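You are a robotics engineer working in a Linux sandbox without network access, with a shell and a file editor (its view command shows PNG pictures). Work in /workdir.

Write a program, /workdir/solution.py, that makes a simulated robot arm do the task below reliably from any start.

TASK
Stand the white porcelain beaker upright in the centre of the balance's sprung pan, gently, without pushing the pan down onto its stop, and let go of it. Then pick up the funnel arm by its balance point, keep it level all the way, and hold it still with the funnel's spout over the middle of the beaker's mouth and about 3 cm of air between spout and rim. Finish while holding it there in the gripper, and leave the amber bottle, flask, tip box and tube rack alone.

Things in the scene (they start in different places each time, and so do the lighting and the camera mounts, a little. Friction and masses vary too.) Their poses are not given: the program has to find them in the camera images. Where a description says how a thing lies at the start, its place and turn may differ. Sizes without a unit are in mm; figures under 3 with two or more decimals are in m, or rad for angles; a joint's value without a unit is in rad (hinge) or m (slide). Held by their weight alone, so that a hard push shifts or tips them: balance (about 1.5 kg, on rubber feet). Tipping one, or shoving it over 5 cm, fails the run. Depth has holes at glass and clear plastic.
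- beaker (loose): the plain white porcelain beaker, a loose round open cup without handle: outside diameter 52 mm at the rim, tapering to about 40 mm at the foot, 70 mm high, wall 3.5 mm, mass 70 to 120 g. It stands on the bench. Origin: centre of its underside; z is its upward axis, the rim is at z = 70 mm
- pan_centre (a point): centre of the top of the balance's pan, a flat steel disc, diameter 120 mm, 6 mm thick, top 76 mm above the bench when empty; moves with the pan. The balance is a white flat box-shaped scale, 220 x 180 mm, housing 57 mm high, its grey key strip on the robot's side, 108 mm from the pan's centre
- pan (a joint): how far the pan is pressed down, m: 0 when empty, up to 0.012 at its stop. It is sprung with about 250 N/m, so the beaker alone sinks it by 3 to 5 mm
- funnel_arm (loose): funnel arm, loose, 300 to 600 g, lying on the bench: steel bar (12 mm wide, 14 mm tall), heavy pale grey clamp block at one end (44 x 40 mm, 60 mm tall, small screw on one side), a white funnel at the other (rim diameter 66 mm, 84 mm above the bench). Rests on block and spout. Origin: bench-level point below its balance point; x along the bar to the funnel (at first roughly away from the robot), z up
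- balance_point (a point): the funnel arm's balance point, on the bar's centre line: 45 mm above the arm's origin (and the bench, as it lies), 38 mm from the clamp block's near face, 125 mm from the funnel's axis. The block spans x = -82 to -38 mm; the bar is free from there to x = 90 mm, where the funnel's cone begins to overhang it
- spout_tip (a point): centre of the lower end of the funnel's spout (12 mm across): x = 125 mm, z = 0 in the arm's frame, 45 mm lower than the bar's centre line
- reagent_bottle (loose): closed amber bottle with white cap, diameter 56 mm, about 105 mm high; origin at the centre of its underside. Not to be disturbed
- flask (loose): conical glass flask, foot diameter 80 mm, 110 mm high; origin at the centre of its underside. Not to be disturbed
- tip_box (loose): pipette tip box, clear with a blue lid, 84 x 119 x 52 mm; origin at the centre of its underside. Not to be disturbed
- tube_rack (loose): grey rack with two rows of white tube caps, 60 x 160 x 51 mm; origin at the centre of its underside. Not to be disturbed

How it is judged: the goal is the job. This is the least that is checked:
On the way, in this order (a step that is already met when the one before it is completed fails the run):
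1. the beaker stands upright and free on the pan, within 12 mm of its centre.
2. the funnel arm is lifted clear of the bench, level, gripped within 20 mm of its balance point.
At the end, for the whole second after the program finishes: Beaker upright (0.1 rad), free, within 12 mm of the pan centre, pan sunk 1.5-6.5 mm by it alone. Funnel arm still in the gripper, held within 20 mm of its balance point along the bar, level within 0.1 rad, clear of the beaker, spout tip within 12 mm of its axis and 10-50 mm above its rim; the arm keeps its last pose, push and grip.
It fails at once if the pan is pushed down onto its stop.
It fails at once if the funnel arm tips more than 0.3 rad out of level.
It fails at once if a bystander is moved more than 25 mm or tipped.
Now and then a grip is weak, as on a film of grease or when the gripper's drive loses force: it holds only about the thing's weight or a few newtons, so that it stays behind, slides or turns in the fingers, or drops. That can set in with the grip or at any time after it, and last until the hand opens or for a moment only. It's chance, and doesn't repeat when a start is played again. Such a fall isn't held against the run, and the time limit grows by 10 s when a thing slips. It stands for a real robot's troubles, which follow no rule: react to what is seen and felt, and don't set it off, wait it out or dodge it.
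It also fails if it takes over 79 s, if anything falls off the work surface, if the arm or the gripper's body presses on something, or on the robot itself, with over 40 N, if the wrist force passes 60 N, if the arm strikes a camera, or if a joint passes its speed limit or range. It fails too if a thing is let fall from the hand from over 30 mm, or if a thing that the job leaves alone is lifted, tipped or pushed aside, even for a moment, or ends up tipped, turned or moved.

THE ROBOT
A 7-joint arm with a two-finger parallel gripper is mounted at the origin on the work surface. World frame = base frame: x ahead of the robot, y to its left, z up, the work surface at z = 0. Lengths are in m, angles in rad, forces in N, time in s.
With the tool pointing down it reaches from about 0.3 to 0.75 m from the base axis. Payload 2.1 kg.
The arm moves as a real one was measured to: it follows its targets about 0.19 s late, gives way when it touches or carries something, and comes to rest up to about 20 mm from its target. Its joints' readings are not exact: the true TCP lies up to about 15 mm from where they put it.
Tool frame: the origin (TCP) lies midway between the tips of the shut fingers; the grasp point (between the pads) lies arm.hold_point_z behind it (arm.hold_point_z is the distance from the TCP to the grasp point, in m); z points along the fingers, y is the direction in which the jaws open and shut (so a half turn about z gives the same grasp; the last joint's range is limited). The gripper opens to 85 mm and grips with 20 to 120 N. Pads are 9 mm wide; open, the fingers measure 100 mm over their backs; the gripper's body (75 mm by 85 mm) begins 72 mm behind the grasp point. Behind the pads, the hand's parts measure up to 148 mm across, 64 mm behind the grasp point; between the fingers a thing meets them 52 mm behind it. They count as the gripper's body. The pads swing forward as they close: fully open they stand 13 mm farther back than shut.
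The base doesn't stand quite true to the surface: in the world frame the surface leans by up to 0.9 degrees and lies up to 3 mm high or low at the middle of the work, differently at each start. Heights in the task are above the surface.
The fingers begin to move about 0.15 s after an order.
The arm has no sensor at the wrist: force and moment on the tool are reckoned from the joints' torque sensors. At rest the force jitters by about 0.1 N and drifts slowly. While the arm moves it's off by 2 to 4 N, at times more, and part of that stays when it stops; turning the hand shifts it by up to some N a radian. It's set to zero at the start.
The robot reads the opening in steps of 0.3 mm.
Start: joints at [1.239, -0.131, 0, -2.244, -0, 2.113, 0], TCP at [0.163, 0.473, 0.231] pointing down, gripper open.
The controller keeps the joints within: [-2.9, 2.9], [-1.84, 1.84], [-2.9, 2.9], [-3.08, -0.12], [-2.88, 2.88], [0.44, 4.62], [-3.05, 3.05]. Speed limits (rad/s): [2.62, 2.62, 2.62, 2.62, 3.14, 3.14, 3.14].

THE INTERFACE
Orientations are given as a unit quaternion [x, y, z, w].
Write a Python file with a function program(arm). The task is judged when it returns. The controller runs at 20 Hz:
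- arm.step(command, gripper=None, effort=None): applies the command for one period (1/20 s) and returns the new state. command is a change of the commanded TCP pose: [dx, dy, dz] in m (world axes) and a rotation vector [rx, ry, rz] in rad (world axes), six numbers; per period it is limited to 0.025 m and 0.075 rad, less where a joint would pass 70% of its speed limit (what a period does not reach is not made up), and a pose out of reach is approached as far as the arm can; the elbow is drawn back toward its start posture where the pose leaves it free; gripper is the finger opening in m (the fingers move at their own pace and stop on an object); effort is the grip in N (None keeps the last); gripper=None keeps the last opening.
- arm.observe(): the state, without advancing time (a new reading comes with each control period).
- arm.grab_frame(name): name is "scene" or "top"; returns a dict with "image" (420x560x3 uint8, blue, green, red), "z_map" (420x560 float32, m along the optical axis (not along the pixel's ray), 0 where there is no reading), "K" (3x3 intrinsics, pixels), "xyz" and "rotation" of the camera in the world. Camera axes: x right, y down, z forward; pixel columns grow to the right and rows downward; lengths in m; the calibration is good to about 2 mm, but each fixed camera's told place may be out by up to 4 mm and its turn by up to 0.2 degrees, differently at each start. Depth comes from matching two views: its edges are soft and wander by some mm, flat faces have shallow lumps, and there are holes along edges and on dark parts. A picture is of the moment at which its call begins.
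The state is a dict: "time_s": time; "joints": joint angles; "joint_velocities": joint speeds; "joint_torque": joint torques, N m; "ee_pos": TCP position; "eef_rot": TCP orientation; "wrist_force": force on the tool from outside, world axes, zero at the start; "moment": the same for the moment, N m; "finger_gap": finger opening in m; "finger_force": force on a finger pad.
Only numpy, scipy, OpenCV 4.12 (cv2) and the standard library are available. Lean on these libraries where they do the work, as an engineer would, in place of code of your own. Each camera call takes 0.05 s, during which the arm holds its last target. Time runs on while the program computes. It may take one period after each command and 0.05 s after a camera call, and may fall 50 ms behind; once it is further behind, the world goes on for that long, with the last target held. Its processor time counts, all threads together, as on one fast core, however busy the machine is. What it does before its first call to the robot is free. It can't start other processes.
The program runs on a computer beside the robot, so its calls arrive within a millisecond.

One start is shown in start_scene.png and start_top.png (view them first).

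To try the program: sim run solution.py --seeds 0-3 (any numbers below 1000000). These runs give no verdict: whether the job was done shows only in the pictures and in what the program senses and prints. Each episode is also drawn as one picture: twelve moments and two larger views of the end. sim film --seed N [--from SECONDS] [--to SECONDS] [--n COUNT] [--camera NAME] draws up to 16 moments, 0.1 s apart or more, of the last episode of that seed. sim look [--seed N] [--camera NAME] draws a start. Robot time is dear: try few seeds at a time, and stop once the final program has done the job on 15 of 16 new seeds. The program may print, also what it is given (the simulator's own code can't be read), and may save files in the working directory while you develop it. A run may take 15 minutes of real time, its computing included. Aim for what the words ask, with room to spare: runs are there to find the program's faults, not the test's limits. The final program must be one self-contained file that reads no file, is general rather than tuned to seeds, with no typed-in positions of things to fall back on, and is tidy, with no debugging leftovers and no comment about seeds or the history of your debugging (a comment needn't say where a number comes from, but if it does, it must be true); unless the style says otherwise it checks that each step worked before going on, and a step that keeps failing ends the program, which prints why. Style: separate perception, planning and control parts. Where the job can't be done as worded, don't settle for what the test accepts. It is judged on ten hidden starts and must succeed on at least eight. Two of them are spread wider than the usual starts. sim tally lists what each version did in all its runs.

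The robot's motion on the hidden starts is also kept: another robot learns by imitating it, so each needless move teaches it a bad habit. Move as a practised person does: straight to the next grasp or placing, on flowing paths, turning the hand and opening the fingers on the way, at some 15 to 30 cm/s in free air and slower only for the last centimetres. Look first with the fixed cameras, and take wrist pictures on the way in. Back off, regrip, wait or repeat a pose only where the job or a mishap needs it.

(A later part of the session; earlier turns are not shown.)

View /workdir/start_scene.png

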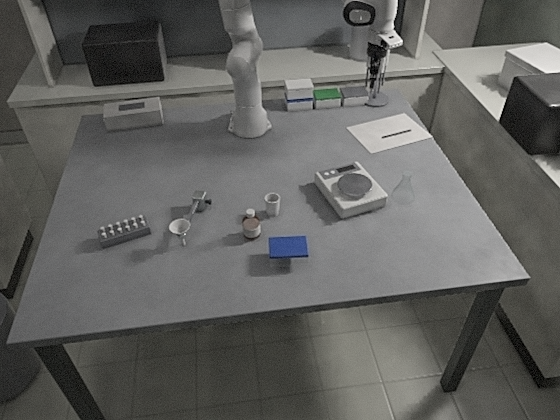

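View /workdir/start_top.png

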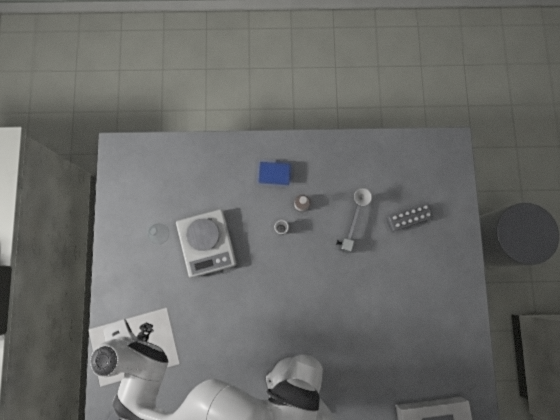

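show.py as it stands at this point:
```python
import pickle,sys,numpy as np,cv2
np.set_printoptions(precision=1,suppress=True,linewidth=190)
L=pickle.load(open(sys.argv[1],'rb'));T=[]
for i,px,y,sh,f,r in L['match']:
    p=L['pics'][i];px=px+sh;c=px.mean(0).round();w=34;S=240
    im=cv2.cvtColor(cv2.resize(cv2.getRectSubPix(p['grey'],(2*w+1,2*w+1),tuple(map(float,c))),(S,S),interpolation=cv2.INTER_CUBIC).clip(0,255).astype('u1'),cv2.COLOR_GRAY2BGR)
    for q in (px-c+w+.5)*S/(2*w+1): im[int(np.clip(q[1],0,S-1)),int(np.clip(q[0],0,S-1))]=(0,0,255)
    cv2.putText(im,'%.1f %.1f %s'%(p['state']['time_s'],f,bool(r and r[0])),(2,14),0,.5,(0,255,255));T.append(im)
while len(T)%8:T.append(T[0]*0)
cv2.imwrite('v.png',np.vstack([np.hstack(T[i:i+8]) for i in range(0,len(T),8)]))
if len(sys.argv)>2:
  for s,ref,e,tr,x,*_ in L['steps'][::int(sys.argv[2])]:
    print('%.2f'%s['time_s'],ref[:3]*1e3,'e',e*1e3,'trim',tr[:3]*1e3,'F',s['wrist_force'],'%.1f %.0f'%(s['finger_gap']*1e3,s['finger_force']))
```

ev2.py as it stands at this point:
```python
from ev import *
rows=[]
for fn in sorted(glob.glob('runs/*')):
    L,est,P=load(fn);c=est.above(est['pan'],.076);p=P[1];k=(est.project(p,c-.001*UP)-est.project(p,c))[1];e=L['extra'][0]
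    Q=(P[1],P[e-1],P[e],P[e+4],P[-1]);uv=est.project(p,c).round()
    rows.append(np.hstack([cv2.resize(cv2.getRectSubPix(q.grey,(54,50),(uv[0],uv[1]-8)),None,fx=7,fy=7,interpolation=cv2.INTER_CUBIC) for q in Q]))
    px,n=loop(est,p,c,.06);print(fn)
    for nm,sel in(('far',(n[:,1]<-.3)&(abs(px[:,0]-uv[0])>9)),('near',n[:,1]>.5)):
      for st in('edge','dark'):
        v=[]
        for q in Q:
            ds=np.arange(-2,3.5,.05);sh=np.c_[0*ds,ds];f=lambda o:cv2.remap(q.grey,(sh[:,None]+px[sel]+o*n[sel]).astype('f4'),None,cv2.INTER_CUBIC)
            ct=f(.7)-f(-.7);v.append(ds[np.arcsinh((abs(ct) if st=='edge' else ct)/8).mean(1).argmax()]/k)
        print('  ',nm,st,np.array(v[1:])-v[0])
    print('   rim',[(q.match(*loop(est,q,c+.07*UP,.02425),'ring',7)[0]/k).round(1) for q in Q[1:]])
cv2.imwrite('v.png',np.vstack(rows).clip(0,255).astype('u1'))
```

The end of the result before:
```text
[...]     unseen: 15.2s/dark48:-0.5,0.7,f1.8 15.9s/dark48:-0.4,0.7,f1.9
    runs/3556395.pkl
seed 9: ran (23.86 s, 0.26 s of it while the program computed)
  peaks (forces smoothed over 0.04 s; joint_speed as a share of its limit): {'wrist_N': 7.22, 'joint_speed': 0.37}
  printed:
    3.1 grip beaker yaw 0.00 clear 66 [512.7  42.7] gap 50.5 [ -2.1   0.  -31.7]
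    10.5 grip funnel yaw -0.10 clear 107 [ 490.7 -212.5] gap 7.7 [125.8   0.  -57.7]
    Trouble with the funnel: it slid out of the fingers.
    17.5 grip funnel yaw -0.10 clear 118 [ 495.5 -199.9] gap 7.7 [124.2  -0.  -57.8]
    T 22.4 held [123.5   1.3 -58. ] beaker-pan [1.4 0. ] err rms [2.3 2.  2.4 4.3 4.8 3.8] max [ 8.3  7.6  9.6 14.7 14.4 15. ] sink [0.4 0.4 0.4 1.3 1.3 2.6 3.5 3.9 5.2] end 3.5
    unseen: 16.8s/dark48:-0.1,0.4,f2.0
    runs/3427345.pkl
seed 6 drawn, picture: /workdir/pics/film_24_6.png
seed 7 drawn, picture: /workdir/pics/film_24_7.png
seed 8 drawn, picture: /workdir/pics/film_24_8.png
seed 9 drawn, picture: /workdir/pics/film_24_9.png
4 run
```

```bash
cd /workdir; python3 show.py runs/3427345.pkl 1 | awk '$1>11 && $1<19.5'; python3 show.py runs/3732043.pkl 2 | awk '$1>2.5 && $1<12.3'; sed -i "s/,P\[e-1\],P\[e\],P\[e+4\],P\[-1\])/,*[q for q in P if q.camera=='scene'][7:15:2])/; s/;e=L\['extra'\]\[0\]//" ev2.py; python3 ev2.py >/dev/null
```

View /workdir/v.png

View /workdir/pics/film_24_9.png

```text
11.01 [ 490.7 -212.5   27.5] e [ 0.7 -3.  -0.5 -0.7 -4.3 -2.6] trim [  4.4 -11.8   4.6] F [-2.7 -1.8 -1.7] 36.0 0
11.06 [ 490.7 -212.5   26.9] e [ 1.4 -1.6 -0.4 -1.4 -4.4  0. ] trim [  4.5 -12.4   4.5] F [-2.7 -2.9 -1.9] 36.0 0
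11.11 [ 490.7 -212.5   26.7] e [ 2.  -0.3 -0.4 -2.3 -4.1  1.9] trim [  4.5 -12.4   4.5] F [-3.4 -3.5 -1. ] 36.0 0
11.16 [ 490.7 -212.5   26.7] e [ 2.3  0.6 -0.4 -3.1 -3.6  2.7] trim [  4.5 -12.4   4.5] F [-4.8 -2.9 -0.8] 36.0 0
11.21 [ 490.7 -212.5   26.7] e [ 2.4  0.7 -0.3 -4.1 -3.1  3. ] trim [  4.5 -12.4   4.5] F [-4.5 -2.9 -0.5] 36.0 0
11.26 [ 490.7 -212.5   26.7] e [ 2.1  0.1 -0.2 -5.1 -2.7  2.4] trim [  4.5 -12.4   4.5] F [-3.9 -3.1 -0.5] 30.2 0
11.31 [ 490.7 -212.5   26.7] e [ 1.7 -0.9 -0.1 -6.1 -2.5  0.9] trim [  4.5 -12.4   4.5] F [-4.  -2.6 -0.4] 22.5 0
11.36 [ 490.7 -212.5   26.7] e [ 1.3 -2.  -0.  -7.  -2.1 -0.6] trim [  4.5 -12.4   4.5] F [-3.2 -2.  -1.3] 15.1 0
11.41 [ 490.7 -212.5   26.7] e [ 0.7 -2.3 -0.3 -7.2 -0.9 -1.4] trim [  4.5 -12.4   4.5] F [-3.1 -2.4 -0.4] 8.6 81
11.46 [ 490.7 -212.5   26.7] e [ 0.6 -2.4 -0.4 -7.6 -0.3 -1.2] trim [  4.5 -12.4   4.5] F [-4.  -1.9  1.5] 7.7 109
11.51 [ 490.7 -212.5   26.7] e [ 0.5 -2.3 -0.4 -8.2  0.  -0.8] trim [  4.5 -12.4   4.5] F [-4.3 -1.3  3.5] 7.7 110
11.56 [ 490.7 -212.5   26.7] e [ 0.5 -2.3 -0.4 -8.9  0.4 -0.3] trim [  4.6 -12.8   4.4] F [-4.6 -1.7  3.5] 7.7 110
11.61 [ 490.7 -212.5   26.7] e [ 0.5 -2.3 -0.4 -9.6  0.7  0.1] trim [  4.7 -13.3   4.3] F [-4.7 -2.2  3.5] 7.7 110
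11.66 [ 490.7 -212.5   26.7] e [  0.4  -2.2  -0.4 -10.2   1.1   0.6] trim [  4.8 -13.7   4.2] F [-4.6 -2.2  2.9] 7.7 110
11.71 [ 490.7 -212.5   26.7] e [  0.4  -2.1  -0.4 -10.3   1.3   0.3] trim [  4.9 -14.2   4.1] F [-4.3 -2.   1.2] 7.7 109
11.76 [ 490.7 -212.5   27.1] e [ 0.3 -2.  -0.1 -9.8  1.  -1.3] trim [  4.9 -14.6   4.1] F [-4.3 -2.5 -1.3] 7.7 109
11.81 [ 490.7 -212.5   28. ] e [ 0.3 -1.8  0.7 -8.3  0.5 -4.2] trim [  5. -15.   4.] F [-3.5 -2.1 -3.9] 7.7 109
11.86 [ 490.7 -212.4   29.7] e [ 0.4 -1.2  2.3 -5.9 -0.4 -7.7] trim [  5.1 -15.4   4.2] F [-4.  -3.3 -6.2] 7.7 108
11.91 [ 490.8 -211.9   32.3] e [ 0.5 -0.1  4.4 -2.7 -0.9 -8.9] trim [  5.2 -15.6   4.6] F [-4.1 -4.5 -6.1] 7.7 108
11.96 [ 490.9 -210.7   36. ] e [ 0.2  1.4  6.5  0.3 -0.7 -7.9] trim [  5.2 -15.6   5.5] F [-2.8 -4.4 -7. ] 7.7 108
12.01 [ 491.1 -208.5   40.8] e [ 0.1  2.7  8.2  1.2 -1.4 -5.7] trim [  5.3 -15.4   6.8] F [-3.3 -4.5 -7.6] 7.4 108
12.06 [ 491.4 -205.2   46.8] e [ 0.   3.6  8.9  0.1 -3.  -3.8] trim [  5.3 -14.8   8.5] F [-3.8 -4.  -7. ] 6.8 108
12.11 [ 491.9 -200.6   53.9] e [-0.4  4.3  8.2 -2.1 -4.4 -2.9] trim [  5.3 -14.1  10.3] F [-3.5 -3.4 -4.8] 4.9 109
12.16 [ 492.5 -194.7   62. ] e [-1.3  5.1  5.7 -3.6 -4.5 -3.2] trim [  5.2 -13.2  11.9] F [-3.1 -3.3 -3.7] 2.2 0
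12.21 [ 493.2 -187.6   72.2] e [-2.8  5.3  3.  -4.2 -2.7 -3.4] trim [  5.2 -13.2  11.9] F [-3.6 -4.  -3.6] 0.0 0
12.26 [ 494.1 -178.9   81.1] e [-4.6  5.2 -2.2 -4.2 -0.3 -3.9] trim [  5.2 -13.2  11.9] F [-3.2 -4.9 -2.9] 0.0 0
12.31 [ 495.2 -168.8   91.4] e [-5.9  5.  -5.7 -4.   1.9 -3.8] trim [  5.2 -13.2  11.9] F [-3.7 -3.4 -0.3] 0.0 0
12.36 [ 496.2 -158.6  101.7] e [-5.7  4.1 -7.1 -4.   2.  -3. ] trim [  5.2 -13.2  11.9] F [-2.8 -2.2  1.4] 5.9 0
12.41 [ 497.1 -149.9  110.6] e [-4.3  2.7 -6.7 -3.7  0.8 -1.8] trim [  5.2 -13.2  11.9] F [-3.9 -2.5  0.7] 13.6 0
12.46 [ 497.8 -143.4  117.2] e [-2.4  1.1 -5.3 -3.  -0.5 -1.2] trim [  5.2 -13.2  11.9] F [-4.3 -1.4  1.6] 20.9 0
12.51 [ 498.2 -139.5  121.2] e [-1.3 -0.3 -4.  -1.7  0.3 -1.5] trim [  5.2 -13.2  11.9] F [-3.7 -2.9 -0.9] 28.3 0
12.56 [ 498.3 -137.8  122.9] e [-1.  -1.3 -3.4 -0.9  1.6 -2.5] trim [  5.  -13.3  11.1] F [-1.9 -2.1 -1.5] 35.1 0
12.61 [ 498.4 -137.6  123.2] e [-1.2 -1.6 -3.7 -0.7  2.5 -3.5] trim [  4.8 -13.5  10.4] F [-2.  -2.2 -1.1] 36.0 0
12.66 [ 498.4 -137.6  123.2] e [-1.2 -1.4 -3.7 -0.8  2.6 -2.9] trim [  4.5 -13.9   9.7] F [-2.8 -2.9 -1.3] 36.0 0
12.71 [ 498.4 -137.6  123.2] e [-1.1 -1.  -3.7 -0.8  2.6 -2.2] trim [  4.3 -14.1   8.9] F [-2.2 -2.8 -0.4] 36.0 0
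12.76 [ 498.4 -137.6  123.2] e [-0.9 -0.5 -3.7 -0.7  2.6 -1.2] trim [  4.1 -14.3   8.2] F [-2.9 -3.1 -1. ] 36.0 0
12.81 [ 498.3 -137.6  123.3] e [-0.9 -0.1 -3.7 -0.6  2.6 -0.6] trim [  3.9 -14.4   7.5] F [-4.2 -3.  -1.3] 36.0 0
12.86 [ 498.  -137.9  123.7] e [-1.   0.3 -3.2 -0.4  2.5 -0. ] trim [  3.7 -14.5   6.7] F [-3.  -3.2 -1.4] 36.0 0
12.91 [ 497.2 -138.7  124.7] e [-1.5  0.5 -2.3  0.   2.7  0.2] trim [  3.5 -14.4   6.1] F [-3.2 -3.3 -0.8] 36.0 0
12.96 [ 495.8 -140.1  126.6] e [-2.7  0.8 -1.1  0.8  3.5  0.6] trim [  3.2 -14.3   5.6] F [-2.7 -2.4 -0.7] 36.0 0
13.01 [ 493.5 -142.4  129.6] e [-3.9  1.1  0.3  1.6  3.3  0.9] trim [  2.7 -14.1   5.4] F [-3.  -2.7 -3. ] 36.0 0
13.06 [ 490.4 -145.5  133.7] e [-4.6  1.   1.6  1.8  0.9  1.5] trim [  1.9 -13.9   5.5] F [-2.1 -1.3 -2.3] 36.0 0
13.11 [ 486.3 -149.6  138.9] e [-4.8  0.8  2.4  1.6 -2.9  2.6] trim [  1.  -13.7   5.8] F [-2.  -2.1 -2.4] 36.0 0
13.16 [ 481.2 -154.7  145.2] e [-4.6  0.6  2.6  1.4 -6.9  4.4] trim [  0.  -13.6   6.3] F [-2.8 -1.9 -2.5] 36.0 0
13.21 [ 475.1 -160.7  152.5] e [-4.5  0.6  2.   1.4 -9.3  5.3] trim [ -0.9 -13.4   6.8] F [-2.8 -2.7 -2.6] 36.0 0
13.26 [ 468.1 -167.6  160.7] e [-4.3  0.9  0.9  1.5 -9.7  4.9] trim [ -1.8 -13.3   7.2] F [-1.2 -2.7 -3.3] 36.0 0
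13.31 [ 460.4 -175.4  169.4] e [-4.   1.2 -0.6  1.5 -8.5  3.3] trim [ -2.7 -13.1   7.3] F [-2.4 -1.5 -1. ] 36.0 0
13.36 [ 451.9 -183.8  178.4] e [-3.2  1.6 -2.   1.2 -6.8  1.8] trim [ -3.5 -12.9   7.2] F [-4.2 -2.3 -1.4] 36.0 0
13.41 [ 443.  -192.6  187.4] e [-2.   1.8 -3.   0.7 -5.3  0.8] trim [ -4.1 -12.6   6.8] F [-2.3 -2.5 -1.2] 36.0 0
13.46 [ 433.8 -201.7  195.9] e [-0.5  1.8 -3.6  0.3 -3.9  0.3] trim [ -4.5 -12.2   6.2] F [-3.1 -2.6 -1.1] 36.0 0
13.51 [ 424.6 -210.9  203.7] e [ 0.8  1.6 -3.6  0.1 -2.1  0.3] trim [ -4.6 -11.8   5.5] F [-3.5 -2.6 -0.2] 36.0 0
13.56 [ 415.4 -220.1  210.7] e [ 1.8  1.1 -3.1  0.  -0.1  0.2] trim [ -4.4 -11.5   4.8] F [-4.6 -2.4 -2. ] 36.0 0
13.61 [ 406.2 -229.2  216.6] e [ 2.1  0.5 -2.4  0.3  2.2 -0.2] trim [ -4.1 -11.3   4.2] F [-3.4 -1.8 -0.1] 36.0 0
13.66 [ 397.  -238.4  221.3] e [ 1.8 -0.3 -1.5  0.7  4.3 -0.9] trim [ -3.7 -11.2   3.7] F [-3.8 -1.8 -1.9] 36.0 0
13.71 [ 387.7 -247.6  224.9] e [ 1.1 -0.9 -0.7  1.3  5.7 -1.7] trim [ -3.3 -11.3   3.4] F [-3.4 -3.8 -1.8] 36.0 0
13.76 [ 378.5 -256.7  227.4] e [ 0.2 -1.3  0.   1.8  6.3 -2.4] trim [ -3.1 -11.5   3.2] F [-3.4 -1.2 -1.5] 36.0 0
13.81 [ 369.3 -265.9  229. ] e [-0.7 -1.4  0.5  2.4  6.6 -2.6] trim [ -3.1 -11.7   3.2] F [-2.5 -2.5 -0.7] 36.0 0
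13.86 [ 360.1 -275.1  229.8] e [-1.3 -1.   0.9  2.7  6.6 -2.5] trim [ -3.2 -12.    3.3] F [-3.  -1.5 -1.7] 36.0 0
13.91 [ 350.9 -284.2  230. ] e [-1.9 -0.4  1.1  2.9  6.6 -2.2] trim [ -3.5 -12.2   3.5] F [-3.5 -3.3 -1.7] 36.0 0
13.96 [ 341.6 -293.4  230. ] e [-2.   0.2  1.2  2.7  6.4 -1.6] trim [ -3.8 -12.3   3.7] F [-3.2 -2.3 -1.4] 36.0 0
14.01 [ 332.4 -302.6  230. ] e [-2.   0.8  1.3  2.4  6.  -1.2] trim [ -4.2 -12.2   4. ] F [-4.2 -1.1 -1.5] 36.0 0
14.06 [ 323.2 -311.7  230. ] e [-1.9  1.1  1.3  2.   5.7 -0.9] trim [ -4.6 -12.1   4.2] F [-3.6 -3.4 -1.4] 36.0 0
14.11 [ 314.  -320.9  230. ] e [-1.8  1.2  1.2  1.8  5.5 -0.7] trim [ -5.  -11.9   4.5] F [-4.1 -1.8 -0.3] 36.0 0
14.16 [ 304.8 -330.1  230. ] e [-1.7  0.9  1.2  1.8  5.6 -0.7] trim [ -5.4 -11.6   4.7] F [-2.9 -2.3 -2.2] 36.0 0
14.21 [ 295.6 -339.2  230. ] e [-1.5  0.3  1.2  1.6  5.8 -0.7] trim [ -5.7 -11.5   5. ] F [-3.4 -2.5 -2. ] 36.0 0
14.26 [ 286.3 -348.4  230. ] e [-1.2 -0.8  1.4  1.   5.9 -0.9] trim [ -6.  -11.4   5.2] F [-3.6 -1.6 -1.7] 36.0 0
14.31 [ 277.1 -357.6  230. ] e [-0.9 -2.   1.5  0.5  6.2 -1.1] trim [ -6.3 -11.6   5.5] F [-3.1 -1.9 -3. ] 36.0 0
14.36 [ 267.9 -366.7  230. ] e [-0.5 -3.1  1.2  0.6  7.4 -1.3] trim [ -6.4 -12.    5.8] F [-4.5 -2.2 -1.4] 36.0 0
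14.41 [ 258.7 -375.9  230. ] e [-0.3 -4.   0.5  1.2  9.2 -1.4] trim [ -6.5 -12.6   6. ] F [-3.1 -2.3 -1.8] 36.0 0
14.46 [ 249.5 -385.   230. ] e [-0.4 -4.4 -0.4  2.3 11.2 -1.5] trim [ -6.6 -13.4   6.1] F [-4.2 -2.3 -2. ] 36.0 0
14.51 [ 240.7 -393.8  230. ] e [-0.4 -4.1 -1.3  4.1 12.5 -1.8] trim [ -6.7 -14.3   6.1] F [-4.8 -2.4 -1. ] 36.0 0
14.56 [ 232.4 -402.   230. ] e [-0.3 -3.4 -2.   6.  12.4 -2. ] trim [ -6.8 -15.1   5.8] F [-3.1 -1.4 -0.8] 36.0 0
14.61 [ 224.8 -409.6  230. ] e [ 0.  -2.3 -2.3  7.7 10.8 -2. ] trim [ -6.8 -15.8   5.4] F [-4.  -3.2 -2. ] 36.0 0
14.66 [ 218.  -416.3  230. ] e [ 0.6 -1.3 -2.1  8.3  7.5 -1.8] trim [ -6.8 -16.2   4.9] F [-4.5 -3.6 -0.9] 36.0 0
14.71 [ 212.1 -422.2  230. ] e [ 1.4 -0.4 -1.4  8.2  3.2 -1.5] trim [ -6.7 -16.5   4.5] F [-4.8 -2.2  0.4] 36.0 0
14.76 [ 207.2 -427.   230. ] e [ 2.1  0.4 -0.4  7.5 -1.6 -1.2] trim [ -6.4 -16.6   4.2] F [-5.4 -2.8 -1.1] 36.0 0
14.81 [ 203.3 -430.9  230. ] e [ 2.7  1.1  0.6  6.7 -6.2 -0.8] trim [ -6.  -16.5   4.1] F [-5.6 -1.8 -1.4] 36.0 0
14.86 [ 200.4 -433.9  230. ] e [ 2.8  1.5  1.5  5.2 -8.5  0.2] trim [ -5.5 -16.3   4.3] F [-5.3 -2.  -0.8] 36.0 0
14.91 [ 198.3 -435.9  230. ] e [ 2.5  1.8  2.1  3.1 -8.3  1.6] trim [ -4.9 -16.    4.6] F [-3.9 -1.9 -1.1] 36.0 0
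14.96 [ 197.  -437.2  230. ] e [ 2.1  1.9  2.4  0.7 -6.6  3.2] trim [ -4.4 -15.6   5. ] F [-4.  -2.4 -1.2] 36.0 0
15.01 [ 196.3 -437.9  230. ] e [ 1.9  2.1  2.3 -1.  -5.   4.4] trim [ -4.  -15.2   5.4] F [-4.6 -2.  -0.6] 36.0 0
15.06 [ 196.1 -438.1  230. ] e [ 2.1  2.2  2.  -1.6 -4.6  5. ] trim [ -3.6 -14.8   5.9] F [-4.8 -1.7 -0.8] 36.0 0
15.11 [ 196.1 -438.1  230. ] e [ 2.3  2.3  1.6 -1.3 -5.1  5. ] trim [ -3.2 -14.4   6.3] F [-4.7 -1.3 -0.8] 36.0 0
15.41 [ 196.1 -438.1  230. ] e [-0.4  1.   0.8 -0.6 -5.9  1.6] trim [ -3.2 -14.2   6.5] F [-4.7 -1.9 -1.7] 36.0 0
15.46 [ 196.1 -438.1  230. ] e [-0.4  1.   0.8 -0.6 -5.8  1.6] trim [ -3.3 -13.9   6.6] F [-4.5 -1.7 -1.7] 36.0 0
15.51 [ 196.1 -438.1  230. ] e [-0.2  1.1  0.8 -0.9 -5.1  2.5] trim [ -3.4 -13.7   6.8] F [-4.4 -2.3 -1.2] 36.0 0
15.56 [ 196.1 -438.1  230. ] e [ 0.2  1.3  0.7 -1.4 -4.1  3.1] trim [ -3.4 -13.5   7. ] F [-4.  -2.6 -1.6] 36.0 0
15.61 [ 196.5 -437.8  230. ] e [ 0.7  1.6  0.6 -1.6 -3.1  3.5] trim [ -3.4 -13.3   7.1] F [-4.4 -2.4 -1.8] 36.0 0
15.66 [ 197.3 -437.1  230. ] e [ 1.   2.1  0.4 -1.5 -2.5  3.9] trim [ -3.3 -12.9   7.2] F [-3.9 -2.1 -1.7] 36.0 0
15.71 [ 198.9 -435.9  230. ] e [ 0.9  2.6  0.2 -1.2 -2.3  3.9] trim [ -3.1 -12.5   7.3] F [-4.9 -2.9 -1.6] 36.0 0
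15.76 [ 201.4 -433.9  230. ] e [ 0.4  3.2 -0.1 -0.9 -2.3  2.2] trim [ -2.9 -12.    7.3] F [-5.5 -1.4 -1.1] 36.0 0
15.81 [ 204.9 -431.1  230. ] e [-0.3  3.8 -0.4 -0.9 -2.6 -0.7] trim [ -2.8 -11.4   7.3] F [-4.5 -2.4 -0.7] 36.0 0
15.86 [ 209.4 -427.5  230. ] e [-0.9  4.3 -0.6 -1.1 -2.9 -4.5] trim [ -2.9 -10.6   7.2] F [-5.2 -1.2 -0.9] 36.0 0
15.91 [ 215. -423.  230.] e [-1.2  4.7 -0.7 -1.3 -2.9 -8.3] trim [-3.1 -9.8  7.1] F [-4.7 -3.7 -2.6] 36.0 0
15.96 [ 221.7 -417.7  230. ] e [-0.7  4.7 -0.5 -2.2 -3.  -9.9] trim [-3.3 -8.8  7. ] F [-4.1 -2.8 -0.3] 36.0 0
16.01 [ 229.4 -411.6  230. ] e [ 0.3  4.5 -0.1 -3.1 -3.4 -8.4] trim [-3.5 -7.9  6.9] F [-6.2 -5.  -1.3] 36.0 0
16.06 [ 238.  -404.7  230. ] e [ 1.6  4.1  0.2 -4.1 -3.6 -5. ] trim [-3.4 -7.   6.9] F [-5.1 -2.5 -1. ] 36.0 0
16.11 [ 247.3 -397.3  230. ] e [ 2.6  3.6  0.2 -4.8 -3.2 -1.3] trim [-3.1 -6.2  6.9] F [-5.2 -2.2 -2.4] 36.0 0
16.16 [ 257.1 -389.5  230. ] e [ 2.9  2.8 -0.  -5.5 -1.7  1.6] trim [-2.5 -5.4  6.9] F [-6.9 -3.2 -1.7] 36.0 0
16.21 [ 267.2 -381.4  230. ] e [ 2.4  1.7 -0.5 -6.1  0.6  3.2] trim [-1.9 -4.9  6.9] F [-4.6 -2.5 -0.7] 36.0 0
16.26 [ 277.4 -373.3  230. ] e [ 1.3  0.5 -1.1 -5.8  2.3  3.3] trim [-1.5 -4.5  6.8] F [-4.8 -2.7 -0.8] 36.0 0
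16.31 [ 287.6 -365.2  230. ] e [ 0.4 -0.6 -1.6 -4.8  2.7  2.6] trim [-1.2 -4.4  6.6] F [-4.6 -2.6 -1.3] 36.0 0
16.36 [ 297.7 -357.1  229.9] e [-0.  -1.5 -1.9 -3.4  1.5  1.6] trim [-1.1 -4.6  6.3] F [-4.3 -2.8 -0.4] 36.0 0
16.41 [ 307.9 -349.   229.5] e [ 0.3 -2.3 -2.1 -2.5 -0.1  1.2] trim [-1.1 -4.9  5.9] F [-5.1 -1.9 -0.9] 36.0 0
16.46 [ 318.1 -340.9  228.6] e [ 1.3 -3.  -2.3 -2.1 -1.1  1.4] trim [-1.1 -5.3  5.5] F [-4.5 -1.9 -0.5] 36.0 0
16.51 [ 328.3 -332.8  227. ] e [ 2.5 -3.4 -2.3 -1.9 -0.7  2. ] trim [-0.8 -5.9  5. ] F [-4.5 -3.8 -1. ] 36.0 0
16.56 [ 338.4 -324.7  224.5] e [ 3.4 -3.3 -2.2 -1.1  0.8  2.4] trim [-0.3 -6.6  4.6] F [-4.3 -3.3 -1.6] 36.0 0
16.61 [ 348.6 -316.6  221.1] e [ 4.  -2.4 -2.   0.7  2.7  2.5] trim [ 0.4 -7.3  4.1] F [-4.9 -2.3 -0.6] 36.0 0
16.66 [ 358.8 -308.5  216.6] e [ 4.1 -1.3 -1.6  2.7  3.9  2.5] trim [ 1.2 -7.8  3.7] F [-4.2 -2.8  0.7] 36.0 0
16.71 [ 368.9 -300.4  211.2] e [ 4.  -0.4 -1.   4.4  4.3  2.3] trim [ 2.  -8.   3.4] F [-3.  -3.6 -0.9] 36.0 0
16.81 [ 389.3 -284.2  197.5] e [ 2.5 -0.2  1.1  5.6  5.1  1.1] trim [ 2.7 -8.   3.4] F [-2.7 -1.8  0. ] 36.0 0
16.91 [ 409.6 -268.   180.7] e [ 3.6 -1.1  2.7  3.6  2.6  0.3] trim [ 3.3 -8.2  3.8] F [-3.1 -2.8 -0.7] 36.0 0
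16.96 [ 419.8 -259.9  171.5] e [ 5.4 -0.8  2.3  1.7  1.7  1.5] trim [ 4.  -8.4  4.4] F [-4.  -3.  -1.7] 36.0 0
17.01 [ 429.9 -251.8  162.1] e [6.8 0.4 0.9 0.9 3.3 3.5] trim [ 5.1 -8.6  4.8] F [-2.9 -3.1 -0.7] 36.0 0
17.06 [ 439.9 -243.9  152.7] e [ 6.6  1.3 -0.8  0.3  7.   6.1] trim [ 6.4 -8.5  5. ] F [-5.1 -2.1 -0.2] 36.0 0
17.11 [ 449.5 -236.3  143.2] e [ 4.9  1.5 -2.5 -0.  10.9  6.8] trim [ 7.7 -8.2  4.8] F [-3.4 -2.6 -0.6] 36.0 0
17.16 [ 458.4 -229.2  133.8] e [ 2.7  1.  -3.7  0.6 11.8  4.9] trim [ 8.7 -8.   4.3] F [-3.5 -3.4 -0.5] 36.0 0
17.21 [ 466.5 -222.8  124.3] e [ 0.9 -0.3 -4.   0.9  9.6  1.8] trim [ 9.3 -7.7  3.6] F [-3.3 -2.3 -0.3] 36.0 0
17.26 [ 473.7 -217.1  114.9] e [-0.4 -1.9 -3.4  0.6  5.9 -0.8] trim [ 9.4 -7.8  2.8] F [-3.3 -2.4 -0.7] 36.0 0
17.31 [ 479.9 -212.3  105.4] e [-1.2 -3.4 -2.1 -0.8  2.7 -2. ] trim [ 9.4 -8.2  2.1] F [-2.6 -3.3 -1.5] 36.0 0
17.36 [ 484.9 -208.4   96. ] e [-1.6 -4.4 -0.5 -2.6  1.  -2.4] trim [ 9.1 -8.9  1.7] F [-2.3 -1.8 -1. ] 36.0 0
17.46 [ 491.8 -203.    77.3] e [-1.8 -4.   2.4 -5.3  0.5 -2.9] trim [ 8.7 -9.8  1.9] F [-2.9 -1.3  0.2] 36.0 0
17.56 [ 494.9 -200.5   60.3] e [-1.  -2.7  3.3 -7.7 -1.7 -3.5] trim [  8.5 -10.5   2.5] F [-4.1 -2.1 -1.6] 36.0 0
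17.61 [ 495.4 -200.1   52.9] e [-0.5 -2.2  2.9 -8.4 -3.7 -3.7] trim [  8.3 -11.    3.2] F [-3.4 -2.2 -2.5] 36.0 0
17.66 [ 495.5 -200.    46.4] e [-0.3 -1.8  2.1 -8.3 -5.1 -3.5] trim [  8.2 -11.4   3.8] F [-4.  -2.4 -0.7] 36.0 0
17.71 [ 495.5 -200.    40.8] e [-0.2 -1.5  1.1 -7.5 -5.7 -2.5] trim [  8.1 -11.8   4.2] F [-3.3 -1.9 -0.6] 36.0 0
17.76 [ 495.5 -200.    36.3] e [-0.3 -1.1  0.2 -6.3 -5.6 -1.3] trim [  8.1 -12.1   4.4] F [-3.3 -2.4  0.5] 36.0 0
17.81 [ 495.5 -200.    32.8] e [-0.4 -0.7 -0.4 -5.2 -5.3 -0.3] trim [  8.  -12.3   4.5] F [-4.5 -2.  -0.9] 36.0 0
17.86 [ 495.5 -200.    30.2] e [-0.3 -0.5 -0.7 -4.7 -5.5  0.1] trim [  7.9 -12.4   4.4] F [-3.8 -2.9 -0.8] 36.0 0
17.91 [ 495.5 -199.9   28.5] e [-0.1 -0.4 -0.8 -4.6 -6.1  0.2] trim [  7.9 -12.5   4.2] F [-4.6 -2.6 -1.2] 36.0 0
17.96 [ 495.5 -199.9   27.6] e [ 0.2 -0.2 -0.7 -4.4 -6.9  0.4] trim [  7.9 -12.6   4.1] F [-3.6 -1.9 -0.7] 36.0 0
18.01 [ 495.5 -199.9   27.1] e [ 0.4 -0.1 -0.5 -4.  -7.4  0.3] trim [  7.9 -12.7   3.9] F [-3.4 -1.8 -0. ] 36.0 0
18.06 [ 495.5 -199.9   27.1] e [ 0.3  0.1 -0.3 -3.3 -7.3  0.2] trim [  7.9 -12.7   3.9] F [-2.9 -2.2 -0.2] 36.0 0
18.11 [ 495.5 -199.9   27.1] e [ 0.1  0.2 -0.3 -2.4 -6.8 -0. ] trim [  7.9 -12.7   3.9] F [-3.2 -1.9 -0.4] 36.0 0
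18.16 [ 495.5 -199.9   27.1] e [-0.1  0.3 -0.4 -1.6 -6.3 -0.4] trim [  7.9 -12.7   3.9] F [-3.4 -2.1 -0.4] 36.0 0
18.21 [ 495.5 -199.9   27.1] e [-0.1  0.3 -0.4 -1.1 -6.4 -0.7] trim [  7.9 -12.7   3.9] F [-3.3 -2.  -0.2] 30.2 0
18.26 [ 495.5 -199.9   27.1] e [-0.1  0.4 -0.3 -0.6 -6.7 -0.8] trim [  7.9 -12.7   3.9] F [-3.4 -2.1 -0.1] 22.5 0
18.31 [ 495.5 -199.9   27.1] e [-0.1  0.3 -0.3 -0.2 -6.8 -1.2] trim [  7.9 -12.7   3.9] F [-3.1 -1.8 -0.1] 15.1 0
18.36 [ 495.5 -199.9   27.1] e [-0.4  0.4 -0.6  0.7 -6.3 -1.7] trim [  7.9 -12.7   3.9] F [-3.3 -2.1 -3. ] 8.6 79
18.41 [ 495.5 -199.9   27.1] e [-0.5  0.5 -0.7  1.3 -6.1 -1.8] trim [  7.9 -12.7   3.9] F [-3.9 -1.8  1.3] 7.7 109
18.46 [ 495.5 -199.9   27.1] e [-0.5  0.6 -0.7  1.7 -6.2 -2. ] trim [  7.9 -12.7   3.9] F [-4.3 -1.4  2.6] 7.7 110
18.51 [ 495.5 -199.9   27.1] e [-0.5  0.5 -0.6  2.  -6.5 -2.2] trim [  7.8 -12.5   3.8] F [-4.6 -1.2  3.4] 7.7 110
18.56 [ 495.5 -199.9   27.1] e [-0.5  0.5 -0.7  2.4 -6.6 -2.4] trim [  7.7 -12.4   3.7] F [-4.6 -1.   3.8] 7.7 110
18.61 [ 495.5 -199.9   27.1] e [-0.5  0.5 -0.7  2.7 -6.7 -2.6] trim [  7.6 -12.3   3.5] F [-4.4 -0.9  3.1] 7.7 110
18.66 [ 495.5 -199.9   27.1] e [-0.5  0.6 -0.7  3.1 -6.8 -2.7] trim [  7.5 -12.2   3.4] F [-4.1 -0.9  1.4] 7.7 110
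18.71 [ 495.5 -199.9   27.5] e [-0.5  0.6 -0.3  3.4 -6.8 -2.8] trim [  7.4 -12.1   3.3] F [-3.4 -1.3 -1.1] 7.7 109
18.76 [ 495.5 -199.9   28.4] e [-0.5  0.6  0.5  3.6 -6.8 -2.9] trim [  7.3 -12.    3.2] F [-3.  -1.5 -3.3] 7.7 109
18.81 [ 495.5 -199.9   30.1] e [-0.5  0.8  2.1  3.6 -6.6 -2.4] trim [  7.2 -11.9   3.3] F [-3.3 -1.7 -5. ] 7.7 109
18.86 [ 495.5 -199.8   32.7] e [-0.7  0.9  4.4  3.  -5.7 -0.7] trim [  7.1 -11.7   3.7] F [-3.9 -1.7 -5.6] 7.7 109
18.91 [ 495.5 -199.2   36.4] e [-1.4  1.1  6.7  2.3 -3.3  1.6] trim [  7.  -11.5   4.6] F [-4.  -3.4 -6.1] 7.7 109
18.96 [ 495.7 -198.    41.2] e [-2.   1.5  8.6  1.3 -2.   3.3] trim [  6.7 -11.3   6. ] F [-3.3 -3.5 -7. ] 7.7 109
19.01 [ 495.9 -195.7   47.2] e [-2.   2.   9.6  0.3 -3.   3.5] trim [  6.3 -11.    7.7] F [-4.1 -3.5 -7.9] 7.7 109
19.06 [ 496.2 -192.3   54.3] e [-1.7  2.7  9.4 -0.5 -5.7  1.8] trim [  5.9 -10.6   9.6] F [-3.9 -4.8 -7.5] 7.7 109
19.11 [ 496.7 -187.6   62.4] e [-1.4  3.6  7.9 -0.9 -8.5 -0.4] trim [  5.6 -10.   11.5] F [-3.9 -4.3 -6.5] 7.7 109
19.16 [ 497.3 -181.6   71.5] e [-1.7  4.5  5.4 -0.7 -9.5 -1.2] trim [ 5.3 -9.3 13.1] F [-2.9 -4.4 -7. ] 7.7 109
19.21 [ 498.1 -174.1   81.4] e [-2.6  5.1  2.3 -0.2 -8.4 -0.7] trim [ 4.9 -8.4 14.2] F [-2.9 -4.9 -6.6] 7.7 109
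19.26 [ 498.9 -165.3   91.8] e [-3.8  4.9 -0.8  0.2 -5.9  0.3] trim [ 4.4 -7.4 14.6] F [-1.7 -4.7 -5.7] 7.7 109
19.31 [ 499.9 -155.3  102.5] e [-4.6  4.1 -3.3  0.2 -3.3  0.8] trim [ 3.6 -6.4 14.5] F [-2.7 -4.9 -4.8] 7.7 109
19.36 [ 501.1 -144.2  113.3] e [-4.4  2.5 -4.7  0.  -2.1  0.2] trim [ 2.7 -5.6 13.8] F [-2.7 -3.2 -4.3] 7.7 109
19.41 [ 502.3 -132.2  124.1] e [-3.2  0.6 -5.  -0.2 -2.7 -0.9] trim [ 1.8 -5.1 12.9] F [-3.2 -2.4 -4.5] 7.7 109
19.46 [ 503.5 -119.6  134.8] e [-1.3 -1.  -4.2 -0.2 -4.3 -1.7] trim [ 1.2 -5.  11.9] F [-3.9 -2.5 -3.5] 7.7 109
2.66 [462.7  94.6 227.9] e [ 1.  -0.1  2.7 10.9  1.9 -3.6] trim [ 9.7 -4.7  2. ] F [ 1.  -0.5  0.8] 77.9 0
2.76 [479.   74.3 227.8] e [ 1.5 -2.9  1.4  2.   1.6  0.8] trim [10.1 -4.9  3. ] F [-1.7 -1.1  0.2] 77.9 0
2.86 [495.2  54.  226.7] e [ 0.7 -4.  -0.7 -5.6  4.3  2.1] trim [10.7 -6.3  3.3] F [0.6 0.5 0.7] 77.9 0
2.96 [511.2  33.5 222.7] e [ 0.2 -2.  -2.5 -4.5  3.9  2.5] trim [10.9 -7.7  2.8] F [ 0.5 -1.5  1. ] 77.9 0
3.06 [527.1  13.  214.9] e [ 1.8 -1.4 -2.7 -4.4 -3.4  4.1] trim [11.1 -8.3  1.8] F [ 1.2 -0.2  1.2] 77.9 0
3.16 [543.1  -7.4 203.3] e [ 1.6 -3.1 -2.  -6.3 -3.6  3.9] trim [11.9 -9.   0.7] F [-0.  -0.4  2.1] 77.9 0
3.26 [559.4 -27.7 188.4] e [-0.  -3.2 -0.9 -3.2  0.1  3.4] trim [ 12.3 -10.4   0.1] F [ 0.4 -0.3  0.5] 77.9 0
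3.36 [575.1 -47.4 170.9] e [ 0.1 -1.2  0.1  1.8 -2.1  3.4] trim [ 12.3 -11.5  -0.2] F [ 1.8 -1.2  0.6] 77.9 0
3.46 [589.  -64.7 152.3] e [ 0.2  0.8  0.8  3.5 -4.6  2.7] trim [ 12.4 -11.7  -0.1] F [ 0.9 -1.3  1.2] 77.9 0
3.61 [604.1 -83.5 124.3] e [-0.8  2.1  2.3  4.7 -4.1 -0.4] trim [ 12.3 -11.2   0.4] F [ 0.5 -3.7  0.4] 77.9 0
3.76 [611.6 -93.   96.3] e [  1.4  -0.5   5.    1.6 -13.4  -0.7] trim [ 12.7 -11.3   2.2] F [ 0.4 -2.5  0.3] 77.9 0
3.86 [613.2 -94.9  78.6] e [  0.4   0.3   4.1   4.8 -11.2  -0.6] trim [ 13.2 -11.4   4.1] F [-0.5 -0.5 -0.5] 77.9 0
3.96 [613.4 -95.1  63.5] e [-0.9  1.4  2.9  5.2 -8.8  0.1] trim [ 13.2 -11.2   5.6] F [ 1.  -0.5 -1.1] 77.9 0
4.06 [613.3 -95.   51.8] e [-1.2  1.7  1.9  3.1 -9.2  0.2] trim [ 12.8 -10.6   6.7] F [ 1.1 -1.4  1. ] 77.9 0
4.16 [613.2 -95.   44.1] e [-1.9  0.8  0.7 -0.2 -7.8 -0. ] trim [ 12.3 -10.    7.3] F [ 0.6 -2.1  0.5] 77.9 0
4.26 [613.1 -94.9  40.1] e [-2.7 -0.7 -0.3 -4.6 -4.7 -0.5] trim [11.4 -9.8  7.5] F [ 0.7 -1.4  0.1] 77.9 0
4.36 [613.1 -94.9  38.8] e [-2.8 -1.7 -0.3 -9.  -3.1  0.1] trim [11.4 -9.8  7.5] F [ 0.7 -1.2  0.4] 77.9 0
4.46 [613.1 -94.9  38.7] e [ -2.3  -1.8   0.7 -12.1  -3.5   0.6] trim [11.4 -9.8  7.5] F [ 0.7 -2.  -0.7] 72.1 0
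4.56 [613.1 -94.9  38.7] e [ -2.3  -1.2   1.3 -11.9  -3.7  -2.8] trim [11.4 -9.8  7.5] F [ 1.1 -2.   0. ] 57.0 0
4.66 [613.1 -94.9  38.7] e [ -3.2  -1.   -0.  -11.7  -0.9  -7. ] trim [11.4 -9.8  7.5] F [ 0.2 -2.1 -0. ] 49.3 40
4.76 [613.1 -94.9  38.7] e [ -2.9  -1.6   0.4 -13.8  -1.7  -9.4] trim [ 10.8 -10.1   7.5] F [-0.8 -2.  -0.4] 49.3 40
4.86 [613.1 -94.9  38.7] e [ -2.6  -1.8   1.  -13.2  -2.6  -9.3] trim [  9.7 -10.8   7.7] F [-0.4 -0.7  1.1] 49.3 40
4.96 [613.1 -94.9  39.2] e [-2.7 -0.7  1.1 -7.8 -2.9 -7.3] trim [  8.6 -11.4   8.1] F [-0.4 -1.4 -1.5] 49.3 39
5.06 [613.1 -94.8  42.1] e [-3.3  0.5  1.6 -1.7 -1.3 -4.2] trim [  7.5 -11.6   8.6] F [ 0.6 -1.  -1.3] 49.3 40
5.16 [612.7 -92.7  49. ] e [-4.9  2.2  1.7  3.9  5.1 -1.8] trim [  6.1 -11.2   9.3] F [ 0.9 -2.  -2.1] 49.3 40
5.26 [611.7 -86.7  60.5] e [-4.6  2.7  1.4  1.5  4.5 -2.3] trim [  4.  -10.2   9.9] F [ 0.3 -2.  -1. ] 49.3 40
5.36 [609.9 -75.6  76. ] e [-3.   2.9  0.3 -3.5 -1.1 -3.5] trim [ 2.4 -9.1 10.4] F [ 0.1 -1.9 -1.6] 49.3 40
5.46 [607.1 -59.1  94. ] e [-2.3  3.6 -1.5 -1.8 -1.6 -4.7] trim [ 1.3 -7.9 10.4] F [ 0.5 -3.4 -0.4] 49.3 40
5.56 [603.5 -37.8 112.1] e [-1.4  2.3 -2.6 -0.1 -0.6 -5.7] trim [ 0.4 -6.5  9.6] F [ 1.2 -4.1 -1.1] 49.3 40
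5.66 [599.3 -13.2 127.8] e [ 0.8 -0.3 -2.3 -1.  -1.7 -6.7] trim [ 0.  -5.9  8.6] F [ 3.1 -1.5  0.5] 49.3 40
5.76 [595.   12.4 139.6] e [ 2.4 -1.  -1.1  1.  -1.4 -6.4] trim [ 0.6 -6.1  7.8] F [ 0.1 -1.4  0.7] 49.3 40
5.86 [590.7  38.  146.9] e [ 2.4 -0.2  0.1  3.1  0.9 -5.1] trim [ 1.5 -6.4  7.5] F [ 2.  -3.6 -1.3] 49.3 40
5.96 [586.3  63.6 150.1] e [ 1.8 -0.3  0.8  2.5  2.3 -4.4] trim [ 2.5 -6.5  7.6] F [ 0.9 -2.2 -1.2] 49.3 40
6.06 [582.   89.2 150.7] e [ 1.1 -0.1  1.2  3.4  2.5 -3.6] trim [ 3.1 -6.6  7.9] F [ 2.3 -2.8 -0.6] 49.3 40
6.16 [578.  113.  150.7] e [ 1.3  0.3  1.5  5.1  2.1 -2.2] trim [ 3.5 -6.6  8.4] F [ 1.7 -4.  -1.4] 49.3 40
6.26 [574.6 133.1 150.1] e [2.3 0.1 1.1 4.4 1.6 0.2] trim [ 4.1 -6.5  9. ] F [ 1.2 -2.7  0.1] 49.3 40
6.36 [572.1 148.1 146.5] e [ 4.1  0.1 -0.8  3.8 -1.7  2.6] trim [ 5.2 -6.5  9.3] F [ 0.7 -2.8 -0.4] 49.3 40
6.56 [569.7 162.4 132.7] e [ 2.7 -0.7 -3.2 -0.  -1.2 10. ] trim [ 7.  -6.5  8.2] F [ 1.3 -3.5 -1. ] 49.3 40
6.71 [569.5 163.7 128.1] e [ 2.3  0.   1.1  2.5 -5.  10.7] trim [ 7.8 -6.7  7.5] F [ 2.3 -4.7 -1.4] 49.3 40
6.86 [569.5 163.4 127.4] e [ 2.6 -0.3  2.2  3.3 -6.7 10.6] trim [ 8.9 -6.7  8.2] F [ 2.1 -3.3 -0.3] 49.3 40
7.01 [569.6 162.7 125.9] e [ 1.4 -1.3  0.3  2.1 -2.5 10.5] trim [ 9.7 -7.   8.8] F [ 1.8 -3.4 -0.3] 49.3 40
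7.16 [569.6 162.5 123.5] e [ 1.4 -1.3 -1.7  1.8 -1.9 10.9] trim [10.3 -7.5  8.7] F [ 1.6 -3.7  0.1] 49.3 40
7.31 [569.6 162.5 119.7] e [ 0.9 -0.8 -1.8  1.1  0.1 12.1] trim [10.8 -7.9  7.9] F [ 1.6 -3.4  1. ] 49.3 40
7.46 [569.7 162.6 115.4] e [ 1.  -0.7 -0.3  1.2 -0.8 10.4] trim [11.1 -8.2  7.4] F [ 1.1 -4.3 -0.2] 49.3 40
7.61 [569.7 162.6 112.1] e [ 0.5 -0.9 -0.4  0.7 -0.7  7.4] trim [11.5 -8.5  7.3] F [ 1.9 -4.5  0.9] 49.3 40
7.76 [569.7 162.6 110.5] e [ 0.1 -0.8 -1.8 -0.4  0.2  5.9] trim [11.6 -8.9  7. ] F [ 2.4 -3.7  1.1] 49.3 40
7.91 [569.7 162.6 110.2] e [ 0.2 -0.7 -1.7 -1.  -0.2  4.5] trim [11.6 -9.2  6.2] F [ 2.1 -3.7  1.3] 49.3 40
8.06 [569.7 162.6 110.2] e [ 0.2 -0.7 -1.  -1.6 -0.2  3.6] trim [11.7 -9.5  5.6] F [ 1.6 -3.8  1.3] 49.3 40
8.21 [569.7 162.6 110.4] e [ 0.2 -0.7 -0.7 -2.  -0.5  2.9] trim [11.8 -9.6  5.4] F [ 1.5 -4.   1.8] 49.3 40
8.31 [569.7 162.6 109.9] e [ 0.2 -0.7 -1.  -2.  -0.3  2.5] trim [11.8 -9.6  5.4] F [ 1.6 -3.8  1.4] 49.3 40
8.41 [569.7 162.6 109.5] e [ 0.1 -0.6 -1.  -1.8 -0.2  2. ] trim [11.8 -9.6  5.4] F [ 1.6 -3.7  1.4] 62.8 0
8.51 [569.7 162.6 109.2] e [ 0.2 -0.4 -0.6 -1.7 -0.5  1.8] trim [11.8 -9.7  5.3] F [ 1.6 -3.6  1.3] 77.3 0
8.61 [569.7 162.6 109.2] e [ 0.2 -0.4 -0.3 -1.6 -0.8  1.3] trim [11.9 -9.9  5.1] F [ 1.4 -3.3  1.3] 77.9 0
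8.71 [569.7 162.6 109.8] e [ 0.1 -0.3  0.2 -1.1 -0.5  0.4] trim [ 11.9 -10.    5. ] F [ 1.5 -3.1  1.4] 77.9 0
8.81 [569.7 162.6 113.4] e [-0.9 -0.3  1.9 -1.1  3.1 -0.9] trim [ 12.  -10.1   5.2] F [ 0.6 -4.1 -0.2] 77.9 0
8.91 [569.7 162.6 121.5] e [-3.2 -0.5  2.8 -1.4  9.7 -3. ] trim [ 11.3 -10.3   6.1] F [ 1.2 -4.1 -1.4] 77.9 0
9.01 [569.7 162.6 133.4] e [-2.6  0.4  2.1  1.3  5.1 -5.1] trim [ 10.1 -10.4   7.2] F [ 2.  -3.5 -0.4] 77.9 0
9.11 [569.5 162.  147.1] e [-1.5  1.2 -0.2  1.8  1.5 -4.6] trim [  9.2 -10.2   7.8] F [ 2.7 -4.  -1.8] 77.9 0
9.21 [568.5 158.7 159.2] e [-1.8  1.3 -2.4  0.6  5.2 -1.8] trim [ 8.6 -9.7  7.5] F [ 1.8 -4.9 -0.9] 77.9 0
9.31 [566.3 150.9 167.3] e [-2.3  0.3 -2.9  1.5  4.7  0.6] trim [ 7.8 -9.2  6.4] F [ 2.3 -3.7  1.1] 77.9 0
9.41 [562.5 138.  171. ] e [-2.7 -1.8 -1.   1.4  1.3 -0.3] trim [ 6.8 -9.3  5.4] F [ 3.  -2.9  0.1] 77.9 0
9.51 [557.2 119.9 171.7] e [-2.  -2.4  1.4  2.6 -6.6 -1.2] trim [  5.8 -10.1   5.3] F [ 2.  -2.9  0.4] 77.9 0
9.61 [550.7  97.7 171.7] e [-2.8 -1.3  2.5  2.5 -7.8 -0.2] trim [  4.9 -11.    6. ] F [ 1.  -3.4  1.5] 77.9 0
9.71 [543.6  73.1 171.7] e [-3.4  0.5  1.8  0.6 -5.1  0.5] trim [  3.7 -11.3   6.9] F [ 1.5 -3.5 -0.3] 64.7 0
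9.81 [536.3  48.1 171.7] e [-1.8  1.3  0.4 -2.  -4.8  0.6] trim [  2.5 -11.    7.5] F [ 1.7 -3.5 -0.2] 49.6 0
9.91 [529.   23.2 171.7] e [-0.2  0.8 -0.9 -2.  -2.7 -0.9] trim [  1.9 -10.5   7.5] F [ 0.1 -3.3  0. ] 36.3 0
10.01 [521.7  -1.8 171.6] e [ 0.4 -0.4 -1.2 -1.   0.3 -2.3] trim [  1.9 -10.3   7.1] F [ 2.  -3.4  1.5] 36.0 0
10.11 [514.4 -26.8 170.3] e [ 0.7 -1.4 -0.5 -2.3  1.1 -2.1] trim [  2.1 -10.6   6.7] F [ 0.8 -4.   1.2] 36.0 0
10.31 [499.9 -76.7 158.8] e [ 0.5 -0.1  0.6 -3.8  5.2 -0. ] trim [  2.4 -10.8   6.8] F [ 1.2 -4.4  0.7] 36.0 0
10.41 [ 492.7 -101.4  147.4] e [ 1.2 -2.9 -1.7 -3.5  7.4 -1.2] trim [  2.7 -11.1   6.8] F [ 0.5 -4.7  1.8] 36.0 0
10.51 [ 486.1 -124.   132.6] e [ 2.2 -3.6 -2.7  0.3  8.6 -3.7] trim [  3.3 -12.5   6. ] F [ 1.3 -4.1  0.6] 36.0 0
10.61 [ 480.6 -142.7  115.3] e [ 2.5 -1.1 -1.8  2.8  8.8 -2.3] trim [  4.2 -13.7   5. ] F [ 0.8 -4.2  2.2] 36.0 0
10.71 [ 476.7 -156.3   97.2] e [ 2.2  1.2 -0.5  0.5  6.6  1.3] trim [  5.2 -13.9   4.4] F [ 1.6 -6.4  1.2] 36.0 0
10.91 [ 473.1 -168.5   62.7] e [0.7 4.1 0.3 4.9 1.7 3.6] trim [  5.7 -12.7   4.5] F [ 0.3 -6.6 -0.1] 36.0 0
11.01 [ 472.9 -169.4   48.9] e [ 0.3  2.8 -0.3  4.7 -0.4  3. ] trim [  6.  -11.1   4.6] F [ 0.7 -4.4  0.1] 36.0 0
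11.11 [ 472.9 -169.3   38.8] e [-0.2 -0.4 -0.7  0.6 -1.6  0.3] trim [  6.1 -10.3   4.4] F [ 1.1 -4.8  0.3] 36.0 0
11.21 [ 472.9 -169.3   32.6] e [-0.1 -1.8 -0.6 -0.1 -3.4 -1.6] trim [  6.  -10.7   4.1] F [ 3.4 -4.7  0.3] 36.0 0
11.31 [ 473.  -169.2   29.7] e [ 0.8 -1.  -0.1 -0.5 -5.3 -0.5] trim [  6.  -11.4   3.9] F [ 1.9 -4.5  0.5] 36.0 0
11.41 [ 473.  -169.1   29.1] e [ 1.5  0.1  0.1 -2.2 -5.7  0.6] trim [  6.2 -11.6   3.9] F [ 1.5 -5.4  1.4] 36.0 0
11.51 [ 473.  -169.1   29.1] e [ 1.3  0.2  0.2 -3.5 -4.3  1. ] trim [  6.2 -11.6   3.9] F [ 1.7 -4.8  1.2] 36.0 0
11.61 [ 473.  -169.1   29.1] e [ 0.9 -0.7  0.3 -5.  -3.8  0. ] trim [  6.2 -11.6   3.9] F [ 2.  -4.8  0.1] 22.5 0
11.71 [ 473.  -169.1   29.1] e [ 0.5 -0.9  0.1 -5.8 -2.3 -0. ] trim [  6.2 -11.6   3.9] F [ 2.3 -4.7  0.5] 8.6 79
11.81 [ 473.  -169.1   29.1] e [ 0.4 -1.   0.  -6.9 -1.5  0.5] trim [  6.2 -11.6   3.9] F [ 0.6 -4.3  5.6] 7.7 110
11.91 [ 473.  -169.1   29.1] e [ 0.4 -1.   0.  -8.1 -1.1  1.3] trim [  6.3 -12.    3.9] F [ 0.3 -4.6  5.3] 7.7 110
12.01 [ 473.  -169.1   29.2] e [ 0.3 -0.9  0.  -8.8 -0.7  1.3] trim [  6.5 -12.4   3.9] F [ 0.7 -4.3  3. ] 7.7 110
12.11 [ 473.  -169.1   30.4] e [ 0.3 -0.8  1.1 -7.2 -1.2 -3.4] trim [  6.6 -12.7   3.9] F [ 0.9 -5.1 -2.2] 7.7 109
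12.21 [ 472.9 -168.5   34.8] e [  0.1  -0.1   5.   -2.6  -2.2 -10. ] trim [  6.7 -13.    4.7] F [ 0.4 -5.3 -5.3] 7.7 109
```

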